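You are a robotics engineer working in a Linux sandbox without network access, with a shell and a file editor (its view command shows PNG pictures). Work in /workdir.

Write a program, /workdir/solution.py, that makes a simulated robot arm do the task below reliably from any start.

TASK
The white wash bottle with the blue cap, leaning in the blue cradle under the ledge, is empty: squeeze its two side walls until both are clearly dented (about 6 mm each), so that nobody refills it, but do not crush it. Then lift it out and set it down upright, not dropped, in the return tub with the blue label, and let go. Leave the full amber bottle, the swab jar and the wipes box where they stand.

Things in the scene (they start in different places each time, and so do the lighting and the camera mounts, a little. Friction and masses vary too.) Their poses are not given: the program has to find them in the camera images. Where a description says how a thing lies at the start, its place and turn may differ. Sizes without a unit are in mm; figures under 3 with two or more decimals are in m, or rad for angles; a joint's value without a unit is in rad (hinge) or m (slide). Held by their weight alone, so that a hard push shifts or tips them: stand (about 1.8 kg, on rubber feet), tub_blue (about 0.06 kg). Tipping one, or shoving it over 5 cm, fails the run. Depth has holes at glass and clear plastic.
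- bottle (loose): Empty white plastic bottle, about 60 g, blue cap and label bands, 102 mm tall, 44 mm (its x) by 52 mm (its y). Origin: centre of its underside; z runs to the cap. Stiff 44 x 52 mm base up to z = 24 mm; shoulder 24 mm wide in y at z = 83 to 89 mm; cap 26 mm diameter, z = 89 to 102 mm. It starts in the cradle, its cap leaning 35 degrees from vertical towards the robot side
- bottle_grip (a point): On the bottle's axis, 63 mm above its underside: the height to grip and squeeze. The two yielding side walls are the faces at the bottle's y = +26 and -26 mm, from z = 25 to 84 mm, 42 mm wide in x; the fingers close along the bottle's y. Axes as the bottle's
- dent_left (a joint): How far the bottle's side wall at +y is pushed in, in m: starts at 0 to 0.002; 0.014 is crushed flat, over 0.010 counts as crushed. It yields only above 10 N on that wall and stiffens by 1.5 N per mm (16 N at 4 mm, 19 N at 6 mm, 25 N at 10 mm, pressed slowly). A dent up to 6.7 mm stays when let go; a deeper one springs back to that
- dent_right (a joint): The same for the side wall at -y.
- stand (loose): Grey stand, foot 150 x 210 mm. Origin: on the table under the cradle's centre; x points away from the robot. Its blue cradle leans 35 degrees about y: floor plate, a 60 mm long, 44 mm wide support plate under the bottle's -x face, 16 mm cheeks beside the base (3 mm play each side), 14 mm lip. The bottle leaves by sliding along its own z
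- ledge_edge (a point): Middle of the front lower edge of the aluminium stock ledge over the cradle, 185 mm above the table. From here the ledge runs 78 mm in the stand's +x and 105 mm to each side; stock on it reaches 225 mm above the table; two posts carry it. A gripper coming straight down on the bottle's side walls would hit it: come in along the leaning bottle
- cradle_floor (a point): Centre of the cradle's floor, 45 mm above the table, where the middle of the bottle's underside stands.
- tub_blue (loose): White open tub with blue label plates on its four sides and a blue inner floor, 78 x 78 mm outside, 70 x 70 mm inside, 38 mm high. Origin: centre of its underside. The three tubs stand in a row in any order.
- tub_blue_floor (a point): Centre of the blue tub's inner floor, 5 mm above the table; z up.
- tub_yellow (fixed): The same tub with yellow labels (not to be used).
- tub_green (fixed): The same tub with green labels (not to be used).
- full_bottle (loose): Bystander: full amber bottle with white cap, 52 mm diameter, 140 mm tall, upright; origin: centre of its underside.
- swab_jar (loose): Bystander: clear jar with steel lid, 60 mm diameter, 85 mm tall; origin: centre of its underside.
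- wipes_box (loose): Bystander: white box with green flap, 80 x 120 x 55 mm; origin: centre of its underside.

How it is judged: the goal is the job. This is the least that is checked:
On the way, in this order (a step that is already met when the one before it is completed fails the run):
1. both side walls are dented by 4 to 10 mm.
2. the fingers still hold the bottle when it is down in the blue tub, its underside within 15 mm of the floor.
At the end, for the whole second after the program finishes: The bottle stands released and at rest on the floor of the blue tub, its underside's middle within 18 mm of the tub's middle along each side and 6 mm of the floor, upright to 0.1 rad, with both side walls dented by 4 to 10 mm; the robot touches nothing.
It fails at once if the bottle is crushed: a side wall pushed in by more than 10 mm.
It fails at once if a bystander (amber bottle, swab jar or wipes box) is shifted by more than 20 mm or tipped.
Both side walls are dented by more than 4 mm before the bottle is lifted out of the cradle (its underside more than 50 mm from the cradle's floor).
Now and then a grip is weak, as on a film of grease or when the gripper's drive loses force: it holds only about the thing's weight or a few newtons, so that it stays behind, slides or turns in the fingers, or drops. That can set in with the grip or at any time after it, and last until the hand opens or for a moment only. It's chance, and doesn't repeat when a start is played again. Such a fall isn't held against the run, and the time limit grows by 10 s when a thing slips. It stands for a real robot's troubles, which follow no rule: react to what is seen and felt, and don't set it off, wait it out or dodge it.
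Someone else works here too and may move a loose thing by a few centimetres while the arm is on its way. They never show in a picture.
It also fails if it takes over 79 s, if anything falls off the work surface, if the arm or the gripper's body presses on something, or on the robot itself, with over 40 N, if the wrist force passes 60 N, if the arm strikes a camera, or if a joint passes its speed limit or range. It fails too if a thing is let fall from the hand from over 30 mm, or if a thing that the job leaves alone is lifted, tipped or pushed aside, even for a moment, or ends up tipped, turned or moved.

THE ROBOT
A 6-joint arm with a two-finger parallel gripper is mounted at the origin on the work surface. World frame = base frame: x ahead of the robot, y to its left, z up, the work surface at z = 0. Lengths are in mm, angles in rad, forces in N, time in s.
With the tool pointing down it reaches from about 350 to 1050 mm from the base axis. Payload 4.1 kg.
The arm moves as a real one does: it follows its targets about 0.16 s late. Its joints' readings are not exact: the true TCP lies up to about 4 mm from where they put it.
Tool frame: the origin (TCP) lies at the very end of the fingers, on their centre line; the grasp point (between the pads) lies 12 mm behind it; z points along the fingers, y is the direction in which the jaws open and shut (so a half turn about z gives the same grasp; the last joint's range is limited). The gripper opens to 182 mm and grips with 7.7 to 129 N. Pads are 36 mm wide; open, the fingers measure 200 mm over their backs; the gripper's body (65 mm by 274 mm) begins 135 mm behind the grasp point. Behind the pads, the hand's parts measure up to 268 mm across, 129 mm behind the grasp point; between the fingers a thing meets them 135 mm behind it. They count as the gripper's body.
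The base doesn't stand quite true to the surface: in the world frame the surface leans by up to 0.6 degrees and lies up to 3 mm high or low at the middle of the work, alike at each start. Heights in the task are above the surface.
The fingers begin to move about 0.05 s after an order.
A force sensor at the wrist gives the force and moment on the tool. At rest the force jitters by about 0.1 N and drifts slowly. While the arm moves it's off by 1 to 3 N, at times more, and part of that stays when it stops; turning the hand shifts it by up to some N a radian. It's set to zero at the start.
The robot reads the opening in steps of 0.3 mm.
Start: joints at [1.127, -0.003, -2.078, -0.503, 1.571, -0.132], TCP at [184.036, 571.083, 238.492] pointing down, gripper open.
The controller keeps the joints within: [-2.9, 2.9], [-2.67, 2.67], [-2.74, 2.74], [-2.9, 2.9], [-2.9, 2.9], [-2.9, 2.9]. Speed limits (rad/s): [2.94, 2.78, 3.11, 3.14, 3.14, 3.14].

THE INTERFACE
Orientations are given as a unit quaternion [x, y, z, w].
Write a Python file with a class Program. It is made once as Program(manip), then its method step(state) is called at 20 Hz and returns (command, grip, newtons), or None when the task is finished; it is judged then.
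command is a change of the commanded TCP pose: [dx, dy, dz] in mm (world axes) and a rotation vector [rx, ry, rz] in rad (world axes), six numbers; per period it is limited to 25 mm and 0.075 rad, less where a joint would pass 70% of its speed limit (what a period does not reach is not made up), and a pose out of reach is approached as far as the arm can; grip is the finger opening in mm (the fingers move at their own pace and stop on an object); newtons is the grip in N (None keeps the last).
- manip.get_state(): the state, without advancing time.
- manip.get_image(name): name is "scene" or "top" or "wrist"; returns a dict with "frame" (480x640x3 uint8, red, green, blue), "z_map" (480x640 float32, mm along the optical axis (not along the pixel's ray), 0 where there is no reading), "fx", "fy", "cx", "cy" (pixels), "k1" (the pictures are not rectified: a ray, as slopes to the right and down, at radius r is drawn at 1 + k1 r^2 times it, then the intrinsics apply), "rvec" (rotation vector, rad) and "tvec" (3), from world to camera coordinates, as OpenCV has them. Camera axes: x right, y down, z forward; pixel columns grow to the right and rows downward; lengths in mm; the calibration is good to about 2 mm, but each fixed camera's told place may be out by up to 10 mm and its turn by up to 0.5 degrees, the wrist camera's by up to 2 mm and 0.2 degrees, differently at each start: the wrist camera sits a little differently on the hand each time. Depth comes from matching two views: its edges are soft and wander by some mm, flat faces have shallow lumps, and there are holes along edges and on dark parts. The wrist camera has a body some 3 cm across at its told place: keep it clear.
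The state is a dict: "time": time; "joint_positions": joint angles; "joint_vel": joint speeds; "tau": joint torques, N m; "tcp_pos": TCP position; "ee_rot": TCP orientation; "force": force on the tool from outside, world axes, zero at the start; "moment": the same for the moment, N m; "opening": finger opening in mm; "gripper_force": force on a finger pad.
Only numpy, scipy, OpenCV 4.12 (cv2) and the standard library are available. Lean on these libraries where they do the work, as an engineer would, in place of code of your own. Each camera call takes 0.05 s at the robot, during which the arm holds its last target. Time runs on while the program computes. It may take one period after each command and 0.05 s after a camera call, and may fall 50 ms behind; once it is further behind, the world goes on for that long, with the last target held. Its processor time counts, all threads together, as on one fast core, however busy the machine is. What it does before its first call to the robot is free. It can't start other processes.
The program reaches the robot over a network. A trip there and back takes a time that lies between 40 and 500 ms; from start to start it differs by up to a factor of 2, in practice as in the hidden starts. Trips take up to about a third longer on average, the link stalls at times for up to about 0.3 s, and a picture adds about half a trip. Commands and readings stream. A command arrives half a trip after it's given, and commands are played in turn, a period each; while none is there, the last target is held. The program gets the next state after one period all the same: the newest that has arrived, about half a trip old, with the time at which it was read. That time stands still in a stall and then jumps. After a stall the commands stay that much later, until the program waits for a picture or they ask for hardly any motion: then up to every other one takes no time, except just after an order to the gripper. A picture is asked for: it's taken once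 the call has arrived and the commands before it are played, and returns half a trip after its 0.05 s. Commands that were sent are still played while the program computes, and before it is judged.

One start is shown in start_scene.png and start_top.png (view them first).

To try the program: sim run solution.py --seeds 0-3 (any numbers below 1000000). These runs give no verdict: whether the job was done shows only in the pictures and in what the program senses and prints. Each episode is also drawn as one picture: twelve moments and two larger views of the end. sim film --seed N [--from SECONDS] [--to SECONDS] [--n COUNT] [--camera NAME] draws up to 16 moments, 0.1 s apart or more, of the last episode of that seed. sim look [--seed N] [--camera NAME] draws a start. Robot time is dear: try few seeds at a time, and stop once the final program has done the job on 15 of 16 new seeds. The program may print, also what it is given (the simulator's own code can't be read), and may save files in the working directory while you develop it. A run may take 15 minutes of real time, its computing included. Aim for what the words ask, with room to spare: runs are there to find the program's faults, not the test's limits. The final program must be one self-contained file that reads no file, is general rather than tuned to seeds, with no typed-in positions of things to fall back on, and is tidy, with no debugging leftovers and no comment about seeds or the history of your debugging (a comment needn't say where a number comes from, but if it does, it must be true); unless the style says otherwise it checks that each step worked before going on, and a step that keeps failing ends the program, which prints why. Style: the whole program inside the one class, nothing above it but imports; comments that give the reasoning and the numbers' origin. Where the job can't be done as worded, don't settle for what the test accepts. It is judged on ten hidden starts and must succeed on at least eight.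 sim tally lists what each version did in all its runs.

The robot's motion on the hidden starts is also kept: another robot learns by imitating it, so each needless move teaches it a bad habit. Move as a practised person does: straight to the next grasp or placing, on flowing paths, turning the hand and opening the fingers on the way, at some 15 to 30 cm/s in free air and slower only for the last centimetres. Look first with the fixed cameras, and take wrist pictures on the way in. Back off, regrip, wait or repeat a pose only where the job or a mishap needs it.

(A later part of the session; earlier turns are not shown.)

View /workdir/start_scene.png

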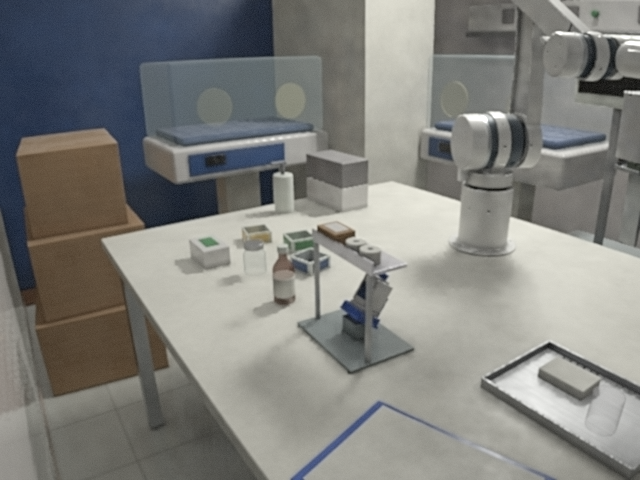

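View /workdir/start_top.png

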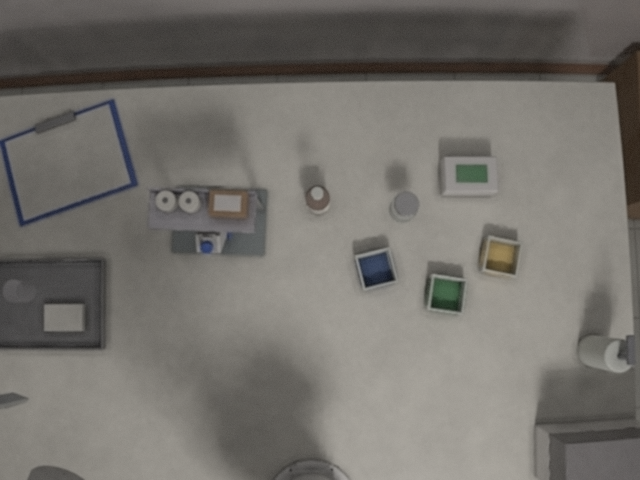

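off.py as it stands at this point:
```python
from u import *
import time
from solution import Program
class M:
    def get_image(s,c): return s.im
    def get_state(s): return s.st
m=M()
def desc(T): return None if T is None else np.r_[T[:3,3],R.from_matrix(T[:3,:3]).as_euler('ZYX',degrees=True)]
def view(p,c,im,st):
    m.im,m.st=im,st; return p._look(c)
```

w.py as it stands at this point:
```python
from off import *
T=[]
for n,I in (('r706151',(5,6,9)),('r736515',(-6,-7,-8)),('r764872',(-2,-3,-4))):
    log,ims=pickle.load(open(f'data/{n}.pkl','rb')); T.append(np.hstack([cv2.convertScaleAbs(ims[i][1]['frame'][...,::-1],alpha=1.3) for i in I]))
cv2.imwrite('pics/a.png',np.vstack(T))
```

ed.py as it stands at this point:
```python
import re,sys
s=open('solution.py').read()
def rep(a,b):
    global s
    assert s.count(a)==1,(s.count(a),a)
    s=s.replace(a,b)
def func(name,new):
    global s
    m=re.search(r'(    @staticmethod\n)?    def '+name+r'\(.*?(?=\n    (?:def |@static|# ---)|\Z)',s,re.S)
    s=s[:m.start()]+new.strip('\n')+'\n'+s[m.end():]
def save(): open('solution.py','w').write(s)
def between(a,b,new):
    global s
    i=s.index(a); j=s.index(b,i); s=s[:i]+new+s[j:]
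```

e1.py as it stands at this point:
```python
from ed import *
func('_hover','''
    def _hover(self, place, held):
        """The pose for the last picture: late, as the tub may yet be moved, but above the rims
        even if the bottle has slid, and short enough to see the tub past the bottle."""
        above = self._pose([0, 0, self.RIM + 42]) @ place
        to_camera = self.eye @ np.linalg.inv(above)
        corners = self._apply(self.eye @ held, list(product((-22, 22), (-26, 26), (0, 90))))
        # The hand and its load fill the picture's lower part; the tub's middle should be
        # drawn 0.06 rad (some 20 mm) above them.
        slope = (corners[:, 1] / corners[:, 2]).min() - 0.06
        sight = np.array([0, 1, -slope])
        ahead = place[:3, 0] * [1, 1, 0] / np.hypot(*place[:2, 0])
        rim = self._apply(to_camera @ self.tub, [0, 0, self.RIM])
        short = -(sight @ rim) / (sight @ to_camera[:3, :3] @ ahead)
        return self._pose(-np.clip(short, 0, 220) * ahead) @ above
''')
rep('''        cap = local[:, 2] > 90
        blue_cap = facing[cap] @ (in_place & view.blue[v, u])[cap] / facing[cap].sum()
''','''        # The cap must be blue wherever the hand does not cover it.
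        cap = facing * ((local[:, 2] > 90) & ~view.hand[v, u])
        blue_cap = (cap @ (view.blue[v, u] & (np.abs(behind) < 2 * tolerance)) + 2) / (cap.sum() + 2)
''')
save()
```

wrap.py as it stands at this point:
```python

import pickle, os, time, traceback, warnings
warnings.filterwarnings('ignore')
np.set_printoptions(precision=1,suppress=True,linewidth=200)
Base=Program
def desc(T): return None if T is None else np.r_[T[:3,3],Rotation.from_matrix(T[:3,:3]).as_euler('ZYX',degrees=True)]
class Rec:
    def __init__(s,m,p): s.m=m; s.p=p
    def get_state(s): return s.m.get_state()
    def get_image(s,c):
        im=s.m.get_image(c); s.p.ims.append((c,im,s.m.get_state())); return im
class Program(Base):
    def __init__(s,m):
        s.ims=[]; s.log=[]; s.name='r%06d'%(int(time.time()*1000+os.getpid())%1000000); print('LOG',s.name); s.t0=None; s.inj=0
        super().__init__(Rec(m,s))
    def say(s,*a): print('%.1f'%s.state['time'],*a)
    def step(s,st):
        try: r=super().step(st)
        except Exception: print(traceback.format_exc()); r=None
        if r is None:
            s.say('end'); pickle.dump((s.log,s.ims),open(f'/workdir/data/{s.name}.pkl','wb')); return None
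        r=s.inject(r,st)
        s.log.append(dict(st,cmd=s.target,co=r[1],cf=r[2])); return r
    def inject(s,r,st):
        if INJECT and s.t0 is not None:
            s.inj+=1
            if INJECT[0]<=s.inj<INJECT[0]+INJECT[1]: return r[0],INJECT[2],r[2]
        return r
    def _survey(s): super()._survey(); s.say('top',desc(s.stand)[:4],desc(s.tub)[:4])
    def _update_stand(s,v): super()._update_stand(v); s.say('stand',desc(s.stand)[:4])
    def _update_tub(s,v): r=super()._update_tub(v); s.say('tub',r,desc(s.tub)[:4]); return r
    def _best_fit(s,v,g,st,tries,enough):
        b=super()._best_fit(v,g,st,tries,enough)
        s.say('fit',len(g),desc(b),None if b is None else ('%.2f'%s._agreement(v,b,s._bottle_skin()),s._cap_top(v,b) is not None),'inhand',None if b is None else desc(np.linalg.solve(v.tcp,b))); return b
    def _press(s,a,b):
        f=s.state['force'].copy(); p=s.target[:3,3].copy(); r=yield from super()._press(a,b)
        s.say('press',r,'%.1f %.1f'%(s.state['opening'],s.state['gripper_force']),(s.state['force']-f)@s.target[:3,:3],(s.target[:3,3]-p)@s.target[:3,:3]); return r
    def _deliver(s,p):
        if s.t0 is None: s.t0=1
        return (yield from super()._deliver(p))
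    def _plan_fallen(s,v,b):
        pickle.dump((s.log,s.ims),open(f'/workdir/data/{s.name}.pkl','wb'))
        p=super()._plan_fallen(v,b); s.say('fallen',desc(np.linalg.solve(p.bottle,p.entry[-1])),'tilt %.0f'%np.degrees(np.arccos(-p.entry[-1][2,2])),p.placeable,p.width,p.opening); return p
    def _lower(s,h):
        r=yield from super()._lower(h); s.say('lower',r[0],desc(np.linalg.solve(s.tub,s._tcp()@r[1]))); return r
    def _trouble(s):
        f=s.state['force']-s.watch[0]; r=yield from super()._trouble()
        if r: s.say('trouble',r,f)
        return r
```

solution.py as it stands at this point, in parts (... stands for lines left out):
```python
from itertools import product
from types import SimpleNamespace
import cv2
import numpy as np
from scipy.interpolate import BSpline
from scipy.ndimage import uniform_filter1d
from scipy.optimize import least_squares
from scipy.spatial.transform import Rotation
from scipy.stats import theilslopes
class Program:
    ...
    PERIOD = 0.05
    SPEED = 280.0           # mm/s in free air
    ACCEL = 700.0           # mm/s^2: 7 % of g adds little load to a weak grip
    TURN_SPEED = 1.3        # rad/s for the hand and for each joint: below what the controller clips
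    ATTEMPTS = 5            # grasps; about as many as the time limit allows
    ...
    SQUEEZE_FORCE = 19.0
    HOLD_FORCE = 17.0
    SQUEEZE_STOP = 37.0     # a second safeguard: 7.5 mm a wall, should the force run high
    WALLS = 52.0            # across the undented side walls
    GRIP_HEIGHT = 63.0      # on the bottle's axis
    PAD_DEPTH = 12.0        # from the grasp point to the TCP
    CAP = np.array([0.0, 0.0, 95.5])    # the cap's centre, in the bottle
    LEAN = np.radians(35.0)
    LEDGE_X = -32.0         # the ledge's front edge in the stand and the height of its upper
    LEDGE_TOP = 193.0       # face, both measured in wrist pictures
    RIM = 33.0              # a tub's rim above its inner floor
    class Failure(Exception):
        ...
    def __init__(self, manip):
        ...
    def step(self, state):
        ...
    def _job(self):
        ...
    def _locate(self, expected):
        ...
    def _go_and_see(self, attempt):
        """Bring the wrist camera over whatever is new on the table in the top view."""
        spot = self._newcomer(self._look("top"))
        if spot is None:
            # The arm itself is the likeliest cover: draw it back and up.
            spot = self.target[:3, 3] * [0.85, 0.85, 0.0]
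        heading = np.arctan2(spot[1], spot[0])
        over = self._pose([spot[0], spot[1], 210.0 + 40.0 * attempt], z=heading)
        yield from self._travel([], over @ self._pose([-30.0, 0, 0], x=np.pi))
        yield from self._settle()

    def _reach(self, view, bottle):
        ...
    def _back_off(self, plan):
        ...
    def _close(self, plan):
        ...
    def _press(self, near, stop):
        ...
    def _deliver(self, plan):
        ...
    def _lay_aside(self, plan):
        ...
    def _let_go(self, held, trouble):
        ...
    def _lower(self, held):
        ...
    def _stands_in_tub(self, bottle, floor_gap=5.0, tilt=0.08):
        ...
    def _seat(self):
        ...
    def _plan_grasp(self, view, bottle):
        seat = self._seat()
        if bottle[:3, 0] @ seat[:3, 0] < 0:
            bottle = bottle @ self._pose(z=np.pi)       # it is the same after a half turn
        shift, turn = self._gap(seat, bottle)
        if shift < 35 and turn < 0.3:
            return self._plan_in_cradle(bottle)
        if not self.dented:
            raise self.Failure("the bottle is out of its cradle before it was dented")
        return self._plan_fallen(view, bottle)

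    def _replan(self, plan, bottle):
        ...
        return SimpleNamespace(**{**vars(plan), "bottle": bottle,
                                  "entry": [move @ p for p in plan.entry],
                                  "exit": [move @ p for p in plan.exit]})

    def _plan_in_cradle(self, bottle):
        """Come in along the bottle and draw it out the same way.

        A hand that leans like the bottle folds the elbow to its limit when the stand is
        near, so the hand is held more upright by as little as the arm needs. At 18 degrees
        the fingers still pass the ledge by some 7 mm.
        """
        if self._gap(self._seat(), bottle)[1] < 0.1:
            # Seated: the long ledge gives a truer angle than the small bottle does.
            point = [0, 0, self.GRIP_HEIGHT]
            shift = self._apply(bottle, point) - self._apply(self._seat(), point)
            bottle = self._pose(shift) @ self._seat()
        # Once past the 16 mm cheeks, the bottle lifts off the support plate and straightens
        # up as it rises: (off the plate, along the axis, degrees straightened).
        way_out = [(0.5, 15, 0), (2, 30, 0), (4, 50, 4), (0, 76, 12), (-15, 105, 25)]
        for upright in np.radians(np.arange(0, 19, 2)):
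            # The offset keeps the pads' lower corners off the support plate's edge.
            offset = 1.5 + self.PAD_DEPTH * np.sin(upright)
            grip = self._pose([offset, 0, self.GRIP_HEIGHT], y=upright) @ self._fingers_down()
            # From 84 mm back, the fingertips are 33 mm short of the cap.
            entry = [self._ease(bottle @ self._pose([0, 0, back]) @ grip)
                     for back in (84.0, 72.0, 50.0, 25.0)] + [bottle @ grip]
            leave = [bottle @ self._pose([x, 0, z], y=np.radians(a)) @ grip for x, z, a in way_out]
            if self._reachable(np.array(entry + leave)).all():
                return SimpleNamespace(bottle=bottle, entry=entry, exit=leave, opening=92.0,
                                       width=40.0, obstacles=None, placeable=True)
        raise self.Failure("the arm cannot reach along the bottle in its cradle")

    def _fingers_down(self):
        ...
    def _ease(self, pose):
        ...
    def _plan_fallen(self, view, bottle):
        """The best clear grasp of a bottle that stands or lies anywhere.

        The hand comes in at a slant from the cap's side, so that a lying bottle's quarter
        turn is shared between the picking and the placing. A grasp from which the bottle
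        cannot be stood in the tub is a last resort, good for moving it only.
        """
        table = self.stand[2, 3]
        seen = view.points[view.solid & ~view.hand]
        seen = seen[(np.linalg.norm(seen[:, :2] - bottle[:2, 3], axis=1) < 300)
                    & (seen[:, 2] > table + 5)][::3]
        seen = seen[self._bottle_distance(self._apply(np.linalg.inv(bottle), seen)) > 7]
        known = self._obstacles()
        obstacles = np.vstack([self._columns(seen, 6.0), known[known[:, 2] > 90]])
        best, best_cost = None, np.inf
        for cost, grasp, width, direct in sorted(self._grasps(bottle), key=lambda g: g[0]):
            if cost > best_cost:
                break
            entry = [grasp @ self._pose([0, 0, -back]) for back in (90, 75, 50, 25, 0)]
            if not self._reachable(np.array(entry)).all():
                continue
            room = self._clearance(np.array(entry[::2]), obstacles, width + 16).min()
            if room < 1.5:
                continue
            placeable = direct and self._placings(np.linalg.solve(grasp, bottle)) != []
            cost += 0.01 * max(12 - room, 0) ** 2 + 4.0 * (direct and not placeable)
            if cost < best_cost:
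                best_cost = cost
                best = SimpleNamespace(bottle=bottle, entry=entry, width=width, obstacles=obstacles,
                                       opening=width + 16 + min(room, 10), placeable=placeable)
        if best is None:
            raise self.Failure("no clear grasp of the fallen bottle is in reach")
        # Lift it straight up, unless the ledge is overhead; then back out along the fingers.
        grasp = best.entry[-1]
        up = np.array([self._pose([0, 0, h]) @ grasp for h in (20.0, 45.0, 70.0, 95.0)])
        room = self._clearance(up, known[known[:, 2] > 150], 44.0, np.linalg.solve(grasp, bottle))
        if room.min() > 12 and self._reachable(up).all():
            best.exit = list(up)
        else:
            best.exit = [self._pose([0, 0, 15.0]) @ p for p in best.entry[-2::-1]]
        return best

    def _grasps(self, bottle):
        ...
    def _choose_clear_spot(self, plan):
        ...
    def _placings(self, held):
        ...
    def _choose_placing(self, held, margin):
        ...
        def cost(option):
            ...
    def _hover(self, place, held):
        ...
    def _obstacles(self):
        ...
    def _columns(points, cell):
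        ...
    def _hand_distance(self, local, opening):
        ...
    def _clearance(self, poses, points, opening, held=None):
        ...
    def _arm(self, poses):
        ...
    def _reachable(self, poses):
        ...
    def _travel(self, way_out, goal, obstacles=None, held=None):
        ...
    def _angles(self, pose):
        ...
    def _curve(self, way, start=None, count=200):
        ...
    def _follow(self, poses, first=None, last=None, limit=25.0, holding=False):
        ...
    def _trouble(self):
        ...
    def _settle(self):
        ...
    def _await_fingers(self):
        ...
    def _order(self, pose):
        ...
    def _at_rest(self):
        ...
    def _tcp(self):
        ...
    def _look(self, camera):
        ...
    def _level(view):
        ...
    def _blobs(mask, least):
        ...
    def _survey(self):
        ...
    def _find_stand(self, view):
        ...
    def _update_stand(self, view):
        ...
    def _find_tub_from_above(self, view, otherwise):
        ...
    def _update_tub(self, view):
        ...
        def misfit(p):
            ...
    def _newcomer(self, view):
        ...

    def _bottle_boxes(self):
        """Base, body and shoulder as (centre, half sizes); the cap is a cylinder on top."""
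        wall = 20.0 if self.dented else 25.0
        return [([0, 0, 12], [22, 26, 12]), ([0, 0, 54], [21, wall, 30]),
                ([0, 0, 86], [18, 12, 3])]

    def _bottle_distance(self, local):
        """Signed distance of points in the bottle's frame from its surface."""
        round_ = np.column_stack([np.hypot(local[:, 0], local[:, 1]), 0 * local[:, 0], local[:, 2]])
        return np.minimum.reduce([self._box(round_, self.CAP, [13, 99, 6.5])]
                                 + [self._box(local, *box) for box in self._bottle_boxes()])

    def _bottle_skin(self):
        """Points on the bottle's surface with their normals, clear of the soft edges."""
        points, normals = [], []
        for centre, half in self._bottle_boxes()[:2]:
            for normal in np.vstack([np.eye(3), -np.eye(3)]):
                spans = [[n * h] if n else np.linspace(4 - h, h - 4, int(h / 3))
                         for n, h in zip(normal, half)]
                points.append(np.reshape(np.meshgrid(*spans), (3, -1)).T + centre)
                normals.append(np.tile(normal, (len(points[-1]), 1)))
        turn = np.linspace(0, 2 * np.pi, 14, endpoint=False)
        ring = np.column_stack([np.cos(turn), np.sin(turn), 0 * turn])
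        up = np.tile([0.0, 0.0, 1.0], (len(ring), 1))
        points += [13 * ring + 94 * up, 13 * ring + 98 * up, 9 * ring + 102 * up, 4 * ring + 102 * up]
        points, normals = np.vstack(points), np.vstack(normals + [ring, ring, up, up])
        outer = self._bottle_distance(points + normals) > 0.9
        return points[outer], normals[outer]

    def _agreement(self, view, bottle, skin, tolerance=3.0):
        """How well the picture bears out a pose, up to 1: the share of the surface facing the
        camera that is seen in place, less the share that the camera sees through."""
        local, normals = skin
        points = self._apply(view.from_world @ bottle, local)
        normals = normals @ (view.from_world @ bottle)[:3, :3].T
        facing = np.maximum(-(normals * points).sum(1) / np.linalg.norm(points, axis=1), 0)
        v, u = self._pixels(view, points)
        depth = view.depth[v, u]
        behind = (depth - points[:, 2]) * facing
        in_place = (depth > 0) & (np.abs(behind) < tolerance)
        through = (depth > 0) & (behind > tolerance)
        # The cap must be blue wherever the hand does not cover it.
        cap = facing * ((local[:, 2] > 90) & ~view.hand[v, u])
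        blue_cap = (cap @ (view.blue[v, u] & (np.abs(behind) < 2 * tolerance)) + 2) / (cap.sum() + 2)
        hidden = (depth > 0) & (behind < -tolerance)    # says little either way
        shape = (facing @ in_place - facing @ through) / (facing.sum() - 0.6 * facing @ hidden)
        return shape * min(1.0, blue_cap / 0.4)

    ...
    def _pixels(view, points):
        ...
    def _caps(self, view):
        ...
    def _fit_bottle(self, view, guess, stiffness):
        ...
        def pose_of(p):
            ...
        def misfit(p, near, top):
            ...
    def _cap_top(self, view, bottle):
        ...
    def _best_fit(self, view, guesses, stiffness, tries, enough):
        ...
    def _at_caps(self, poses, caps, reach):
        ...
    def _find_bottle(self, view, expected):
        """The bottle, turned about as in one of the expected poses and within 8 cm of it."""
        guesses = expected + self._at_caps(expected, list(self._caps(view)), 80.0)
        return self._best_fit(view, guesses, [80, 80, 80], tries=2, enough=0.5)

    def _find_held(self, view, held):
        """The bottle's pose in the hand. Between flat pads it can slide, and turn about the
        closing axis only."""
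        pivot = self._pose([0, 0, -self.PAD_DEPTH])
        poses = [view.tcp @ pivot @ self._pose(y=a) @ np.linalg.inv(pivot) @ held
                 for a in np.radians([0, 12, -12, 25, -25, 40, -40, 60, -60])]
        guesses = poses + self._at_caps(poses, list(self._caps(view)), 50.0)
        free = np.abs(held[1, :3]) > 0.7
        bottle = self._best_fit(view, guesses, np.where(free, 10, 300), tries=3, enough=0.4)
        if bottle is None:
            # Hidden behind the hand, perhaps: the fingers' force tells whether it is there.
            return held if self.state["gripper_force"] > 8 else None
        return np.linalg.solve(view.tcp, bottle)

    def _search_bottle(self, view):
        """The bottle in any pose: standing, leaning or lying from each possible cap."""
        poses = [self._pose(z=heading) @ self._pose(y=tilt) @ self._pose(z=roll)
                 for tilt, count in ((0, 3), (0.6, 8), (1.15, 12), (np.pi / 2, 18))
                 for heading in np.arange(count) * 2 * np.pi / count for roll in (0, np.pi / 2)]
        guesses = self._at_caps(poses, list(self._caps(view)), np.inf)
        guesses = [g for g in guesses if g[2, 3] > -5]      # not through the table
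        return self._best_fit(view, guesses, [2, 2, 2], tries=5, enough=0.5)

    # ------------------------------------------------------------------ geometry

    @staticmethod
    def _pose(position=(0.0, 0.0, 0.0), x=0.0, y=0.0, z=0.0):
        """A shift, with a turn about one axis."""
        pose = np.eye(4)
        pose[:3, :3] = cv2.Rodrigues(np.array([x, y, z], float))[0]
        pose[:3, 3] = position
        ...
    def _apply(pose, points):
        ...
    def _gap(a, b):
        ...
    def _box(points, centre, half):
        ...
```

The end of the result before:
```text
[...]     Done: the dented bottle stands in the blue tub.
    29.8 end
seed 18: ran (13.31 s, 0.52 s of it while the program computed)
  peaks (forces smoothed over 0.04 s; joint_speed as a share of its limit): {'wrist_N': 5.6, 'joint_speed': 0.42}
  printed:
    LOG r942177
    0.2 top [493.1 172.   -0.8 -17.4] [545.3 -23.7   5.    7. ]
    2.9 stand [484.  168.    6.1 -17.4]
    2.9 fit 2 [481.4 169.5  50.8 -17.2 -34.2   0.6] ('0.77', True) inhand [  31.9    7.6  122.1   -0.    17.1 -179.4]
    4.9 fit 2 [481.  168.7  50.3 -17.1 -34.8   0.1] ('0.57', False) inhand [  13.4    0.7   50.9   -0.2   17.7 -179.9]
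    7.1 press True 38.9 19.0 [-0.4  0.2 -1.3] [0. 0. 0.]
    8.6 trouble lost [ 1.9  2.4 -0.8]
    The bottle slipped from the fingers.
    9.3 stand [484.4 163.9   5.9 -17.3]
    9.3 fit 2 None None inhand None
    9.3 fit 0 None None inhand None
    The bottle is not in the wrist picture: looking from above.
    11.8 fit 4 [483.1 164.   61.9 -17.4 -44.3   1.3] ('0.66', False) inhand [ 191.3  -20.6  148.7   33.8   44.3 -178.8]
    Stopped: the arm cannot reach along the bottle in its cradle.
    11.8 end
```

```bash
cd /workdir; cat > w.py <<'E'
from off import *
import warnings; warnings.filterwarnings('ignore')
T=[]
def overlay(p,v,im,g,c=None):
    f=cv2.convertScaleAbs(im['frame'][...,::-1],alpha=1.3); f[~v.solid]=f[~v.solid]*.7
    if g is None: return cv2.resize(f[:360,140:500],(480,480))
    loc,n=p._bottle_skin(); pts=p._apply(v.from_world@g,loc); n=n@(v.from_world@g)[:3,:3].T
    fa=np.maximum(-(n*pts).sum(1)/np.linalg.norm(pts,axis=1),0)
    v_,u_=p._pixels(v,pts); be=(v.depth[v_,u_]-pts[:,2])*fa
    x0=int(np.clip(u_.mean()-80,0,480));y0=int(np.clip(v_.mean()-80,0,320))
    f=cv2.resize(f[y0:y0+160,x0:x0+160],(480,480))
    for a,b,e,c,z in zip(u_,v_,be,fa,v.depth[v_,u_]):
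        if c>0.05: cv2.circle(f,(int((a+.5-x0)*3),int((b+.5-y0)*3)),2,(0,0,0) if z==0 else (0,255,0) if abs(e)<3 else (0,0,255) if e>0 else (0,255,255),-1)
    return f
if __name__=='__main__':
  for n,I in (('r832696',(5,7,8,9)),('r870905',(3,4,5,6)),('r942122',(3,5,6,7)),('r942177',(2,3,5,1))):
    log,ims=pickle.load(open(f'data/{n}.pkl','rb')); p=Program(m); m.im,m.st=ims[0][1:]; p._survey()
    for i in (1,2): v=view(p,*ims[i])
    p.dented=True; row=[]
    for i in I:
        v=view(p,*ims[i]); o=p._best_fit; p._best_fit=lambda v,g,s,tries,enough:o(v,g,s,tries,-1); b=p._search_bottle(v); p._best_fit=o
        print(n,i,ims[i][0],desc(b),None if b is None else p._agreement(v,b,p._bottle_skin())); row.append(overlay(p,v,ims[i][1],b))
    T.append(np.hstack(row))
  cv2.imwrite('pics/a.png',np.vstack(T))
E
python3 w.py
```

View /workdir/pics/a.png

```text
r832696 5 wrist [295.88 161.25  -4.38 -14.95  62.25  -8.69] 0.3308829627900762
r832696 7 wrist [426.18 154.13  28.21 -54.6   89.08 124.41] 0.6224329173825659
r832696 8 wrist [425.61 154.11  27.55  -9.14  89.48 171.41] 0.7179113357909868
r832696 9 wrist [387.07 150.58 -53.01   1.42   3.54  -2.99] 0.3983191149184646
r870905 3 wrist [ 547.6   140.37   27.16  -98.67   89.18 -120.47] 0.9108102379716077
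r870905 4 wrist [548.33 138.59  27.35 158.83  89.93 135.05] 0.7923867392441186
r870905 5 wrist [545.52 142.79  26.79   5.01  89.82 -15.71] 0.9582612045332395
r870905 6 wrist [ 421.52  108.65   27.37  -14.25   89.53 -116.76] 0.7184777126005701
r942122 3 wrist [530.35 128.81  67.92 161.67  50.53   1.9 ] 0.4581903669248641
r942122 5 wrist [ 519.47  146.67   55.73 -148.54   31.53   20.69] 0.6561286396467041
r942122 6 wrist [501.13 148.53  13.99 -14.5    0.39   1.61] 0.34742792161331665
r942122 7 wrist [ 503.28  149.34   15.06 -102.44    3.05    2.02] 0.3704051767978207
r942177 2 wrist [481.32 169.58  50.39 -20.09 -34.78   2.34] 0.5498911293020361
r942177 3 wrist None None
r942177 5 wrist [ 445.19  179.17   26.72 -114.09    2.8    -4.78] 0.22603291353052754
r942177 1 wrist [480.5  169.69  50.19 -17.48 -33.32   0.72] 0.7174311041084335
```

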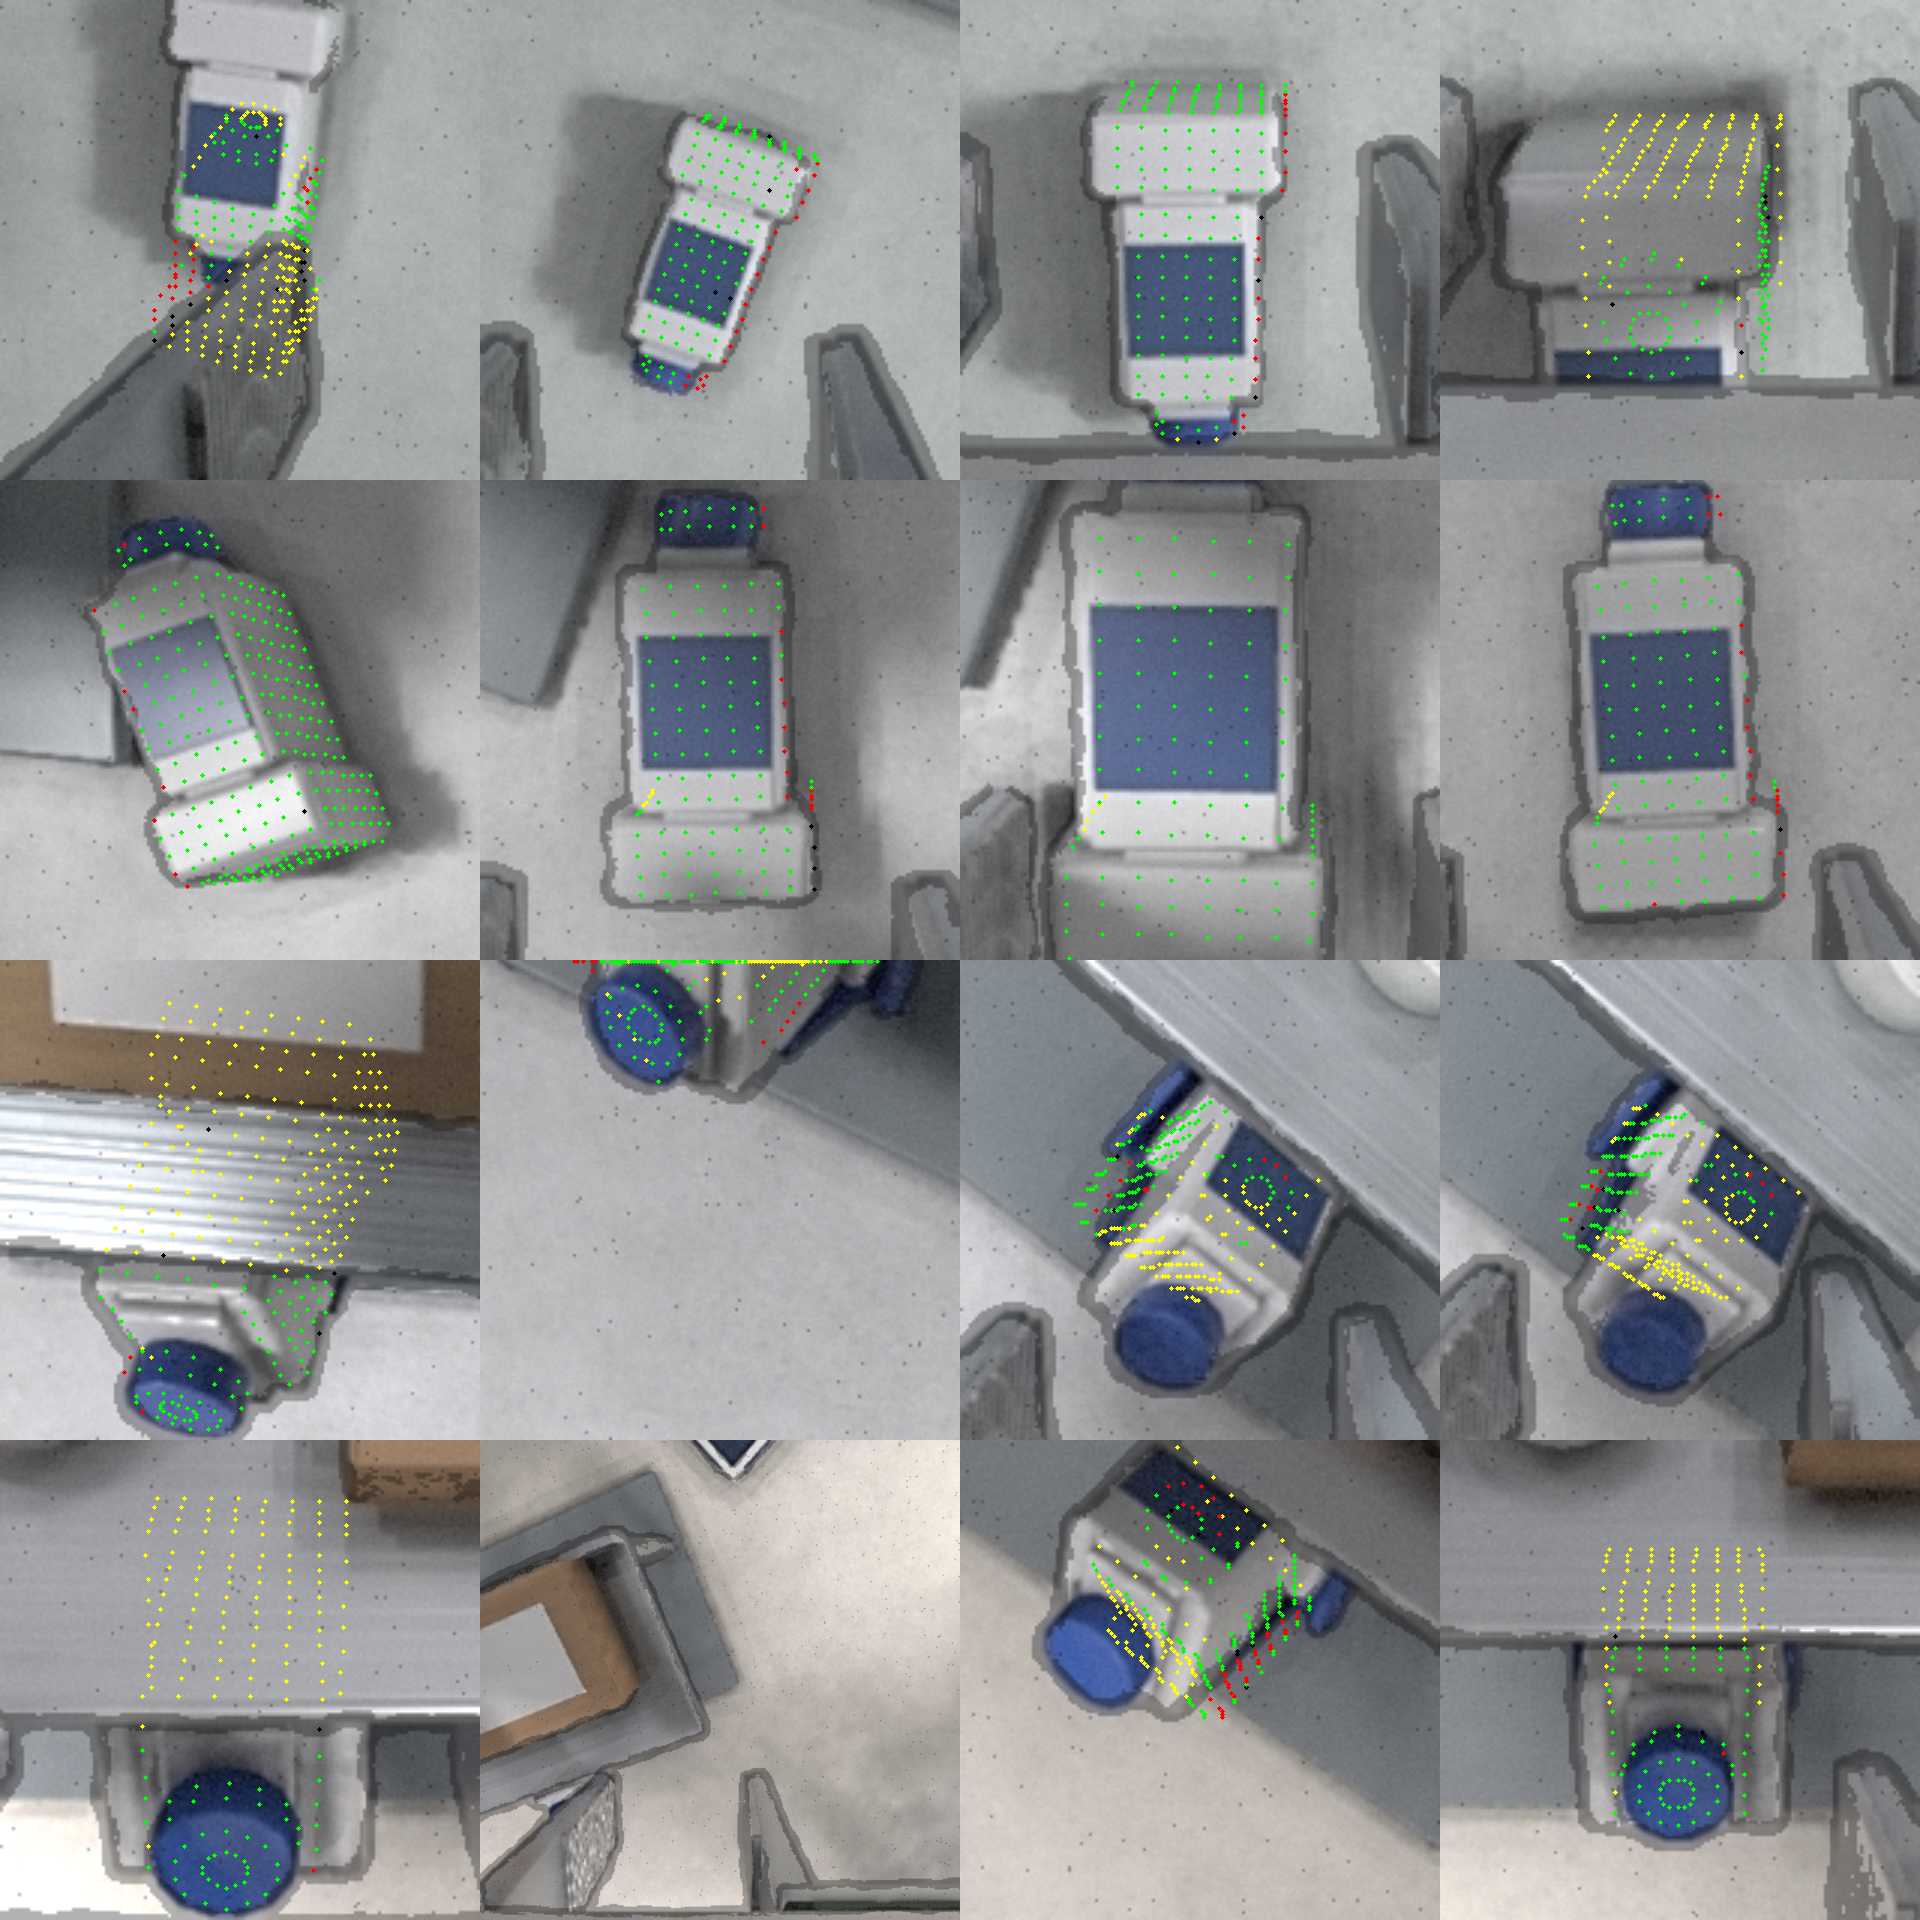

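```bash
cd /workdir; cat > e1.py <<'E'
from ed import *
func('_bottle_distance','''
    def _bottle_distance(self, local):
        """Signed distance of points in the bottle's frame from its surface.

        Depth is missing along edges, which would let a sharp model slide about on a flat
        face. Edges rounded to 5 mm draw it to the middle.
        """
        base, body, shoulder = self._bottle_boxes()
        round_ = np.column_stack([np.hypot(local[:, 0], local[:, 1]), 0 * local[:, 0], local[:, 2]])
        return np.minimum.reduce(
            [self._box(round_, self.CAP, [13, 99, 6.5]), self._box(local, *shoulder)]
            + [self._box(local, centre, np.subtract(half, 5)) - 5 for centre, half in (base, body)])
''')
rep("def _agreement(self, view, bottle, skin, tolerance=3.0):","def _agreement(self, view, bottle, skin, doubt, tolerance=3.0):")
rep('''less the share that the camera sees through."""''','''less the share that the camera sees through. Surface
        hidden behind something else counts towards the whole by `doubt`."""''')
rep('''        hidden = (depth > 0) & (behind < -tolerance)    # says little either way
        shape = (facing @ in_place - facing @ through) / (facing.sum() - 0.6 * facing @ hidden)
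''','''        hidden = (depth > 0) & (behind < -tolerance)
        shape = (facing @ in_place - facing @ through) / (facing @ np.where(hidden, doubt, 1.0))
''')
rep("facing = np.maximum(-(normals * points).sum(1) / np.linalg.norm(points, axis=1), 0)","facing = -(normals * points).sum(1) / np.linalg.norm(points, axis=1)\n        facing[facing < 0.15] = 0       # no sound depth at a grazing angle")
func('_best_fit','''
    def _best_fit(self, view, guesses, stiffness, tries, doubt):
        """Fit the few likeliest guesses. Returns the best agreement and its pose, or None for
        the pose if the picture bears out less than half of it."""
        skin = self._bottle_skin()
        rough = skin[0][::3], skin[1][::3]
        guesses = sorted(guesses, key=lambda g: -self._agreement(view, g, rough, 2 * doubt, 7.0))
        best = 0.5, None
        for guess in guesses[:tries]:
            bottle = self._fit_bottle(view, guess, stiffness)
            score = self._agreement(view, bottle, skin, doubt)
            if score > best[0]:
                best = score, bottle
            if score > 0.8:
                break
        return best
''')
rep("return self._best_fit(view, guesses, [80, 80, 80], tries=2, enough=0.5)","return self._best_fit(view, guesses, [80, 80, 80], tries=3, doubt=0.2)[1]")
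rep("tries=3, enough=0.4)","tries=3, doubt=0.2)[1]")
between("        guesses = self._at_caps(poses, list(self._caps(view)), np.inf)","\n    # ------------------------------------------------------------------ geometry",'''        fits = [(0, None)]
        for cap in self._caps(view):
            guesses = [g for g in self._at_caps(poses, [cap], np.inf) if g[2, 3] > -5]
            fits.append(self._best_fit(view, guesses, [2, 2, 2], tries=3, doubt=0.5))
        return max(fits, key=lambda fit: fit[0])[1]
''')
between("        A hand that leans like the bottle",'        if self._gap(self._seat(), bottle)[1] < 0.1','''        A hand that leans like the bottle folds the elbow to its limit when the stand is
        near, so the hand is held more upright by as little as the arm needs.
        """
''')
between("        for upright in np.radians(np.arange(0, 19, 2)):","            # From 84 mm back",'''        ledge = self._apply(self.stand, [(self.LEDGE_X, y, 185.0) for y in range(-100, 101, 5)])
        for degrees in range(0, 40, 2):
            # Up to 10 degrees, moving out keeps the pads' lower corners off the support plate.
            # Beyond, the fingers near the ledge: they grip higher, above the plate, and move in.
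            upright, excess = np.radians(degrees), max(degrees - 10, 0)
            offset = 1.5 + self.PAD_DEPTH * np.sin(np.radians(degrees - excess)) - 0.45 * excess
            height = self.GRIP_HEIGHT + min(0.8 * excess, 14.0)
            grip = self._pose([offset, 0, height], y=upright) @ self._fingers_down()
''')
rep('''            if self._reachable(np.array(entry + leave)).all():
''','''            poses = np.array(entry + leave)
            if self._reachable(poses).all() and self._clearance(poses, ledge, 40.0).min() > 4:
''')
rep('''        spot = self._newcomer(self._look("top"))
        if spot is None:
''','''        spot = self._newcomer(self._look("top"))
        seat = self._seat()
        if attempt == 0 and (spot is None or np.linalg.norm(spot[:2] - seat[:2, 3]) < 80):
            # Most likely it stayed in the cradle, where it is no newcomer.
            yield from self._travel([], self._plan_in_cradle(seat).entry[0])
            return
        if spot is None:
''')
rep("if shift < 35 and turn < 0.3:","if shift < 35 and turn < 0.35:")
save()
s=open('wrap.py').read()
s=s.replace("tries,enough):","tries,doubt):").replace("b=super()._best_fit(v,g,st,tries,enough)","sc,b=super()._best_fit(v,g,st,tries,doubt)").replace("s._agreement(v,b,s._bottle_skin())","sc").replace("b))); return b","b))); return sc,b")
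open('wrap.py','w').write(s)
E
python3 e1.py
sed -i 's/; o=p._best_fit; p._best_fit=lambda.*p._best_fit=o/; b=p._search_bottle(v)/; s/p._bottle_skin()))/p._bottle_skin(),.5))/' w.py; python3 w.py
cat > w2.py <<'E'
from off import *
p=Program(m); p.clutter=np.zeros((0,3))
led=np.mgrid[-32:46:20j,-105:105:43j,185:193:3j].reshape(3,-1).T
for r in(470,490,510,530,550,580):
  for yaw in(-35,-15,0,12):
    p.stand=p._pose(z=.3)@p._pose([r,0,5],z=np.radians(yaw))
    try: pl=p._plan_in_cradle(p._seat())
    except Exception as e: print(r,yaw,e); continue
    held=np.linalg.solve(pl.entry[-1],pl.bottle)
    a=p._curve(pl.entry[1:],pl.entry[0],30); b=p._curve(pl.exit,pl.entry[-1],30); o=p._apply(p.stand,led)
    print(r,yaw,'tilt',np.degrees(np.arccos([-pl.entry[0][2,2],-pl.entry[-1][2,2]])),p._clearance(a,o,92).min().round(),p._clearance(b,o,40,held).min().round(),p._arm(np.r_[a,b])[0].min(0))
E
python3 w2.py
```

View /workdir/pics/a.png

```text
r832696 5 wrist None None
r832696 7 wrist [ 425.76  156.8    28.17   17.02   89.56 -161.41] 0.8008590747294988
r832696 8 wrist [ 425.45  157.13   27.66   30.09   89.43 -150.5 ] 0.8859820073910065
r832696 9 wrist None None
r870905 3 wrist [ 548.    140.37   27.07 -114.89   89.57 -136.59] 0.9204604240304783
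r870905 4 wrist [547.62 141.64  27.42 119.76  89.33  97.81] 0.9480268298151183
r870905 5 wrist [546.03 142.35  26.95 108.56  89.72  86.12] 0.9905798049710708
r870905 6 wrist [ 419.26  108.91   27.53  -58.8    89.81 -161.25] 0.9283927532738445
r942122 3 wrist None None
r942122 5 wrist None None
r942122 6 wrist None None
r942122 7 wrist [ 528.25  137.61   68.61 -106.38    2.38   49.18] 0.6353217307182223
r942177 2 wrist [479.77 169.37  49.73  -5.22 -33.4   -6.11] 0.5310732771865091
r942177 3 wrist None None
r942177 5 wrist [489.33 159.36  71.24 159.55  53.56  -0.77] 0.6614994224107975
r942177 1 wrist [480.72 170.89  50.5  -15.19 -33.27   0.13] 0.6716469528469313
470 -35 tilt [5. 5.] 6.0 6.0 [ 0.12 -0.47 -2.68 -1.09  1.52  0.41]
470 -15 the arm cannot reach along the bottle in its cradle
470 0 the arm cannot reach along the bottle in its cradle
470 12 the arm cannot reach along the bottle in its cradle
490 -35 tilt [9. 9.] 9.0 9.0 [ 0.14 -0.4  -2.69 -1.23  1.48  0.44]
490 -15 tilt [5. 5.] 6.0 6.0 [ 0.14 -0.47 -2.68 -1.12  1.56  0.09]
490 0 tilt [5. 5.] 6.0 6.0 [ 0.08 -0.5  -2.69 -1.11  1.52 -0.22]
490 12 tilt [5. 5.] 6.0 6.0 [ 0.02 -0.49 -2.68 -1.1   1.45 -0.49]
510 -35 tilt [15. 15.] 12.0 12.0 [ 0.18 -0.28 -2.7  -1.46  1.41  0.48]
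510 -15 tilt [9. 9.] 9.0 9.0 [ 0.15 -0.4  -2.69 -1.28  1.55  0.1 ]
510 0 tilt [7. 9.] 9.0 9.0 [ 0.09 -0.42 -2.69 -1.28  1.53 -0.21]
510 12 tilt [9. 9.] 9.0 9.0 [ 0.01 -0.43 -2.69 -1.25  1.47 -0.5 ]
530 -35 tilt [19. 19.] 15.0 15.0 [ 0.2  -0.22 -2.7  -1.61  1.36  0.51]
530 -15 tilt [11. 13.] 11.0 11.0 [ 0.16 -0.31 -2.69 -1.45  1.54  0.12]
530 0 tilt [11. 11.] 10.0 10.0 [ 0.09 -0.35 -2.69 -1.36  1.53 -0.21]
530 12 tilt [11. 13.] 11.0 11.0 [ 0.01 -0.34 -2.69 -1.41  1.49 -0.49]
550 -35 tilt [23. 27.] 23.0 19.0 [ 0.24 -0.19 -2.7  -1.92  1.29  0.55]
550 -15 tilt [15. 17.] 14.0 14.0 [ 0.17 -0.2  -2.69 -1.63  1.53  0.13]
550 0 tilt [13. 15.] 12.0 12.0 [ 0.1  -0.25 -2.68 -1.53  1.54 -0.2 ]
550 12 tilt [15. 17.] 14.0 14.0 [ 0.01 -0.24 -2.69 -1.58  1.52 -0.49]
580 -35 tilt [33. 35.] 34.0 20.0 [ 0.3  -0.12 -2.7  -2.17  1.16  0.6 ]
580 -15 tilt [21. 27.] 23.0 19.0 [ 0.19 -0.15 -2.69 -2.07  1.49  0.15]
580 0 tilt [19. 23.] 18.0 18.0 [ 0.1  -0.14 -2.69 -1.88  1.57 -0.19]
580 12 tilt [19. 25.] 20.0 17.0 [ 0.01 -0.14 -2.69 -1.91  1.57 -0.47]
```

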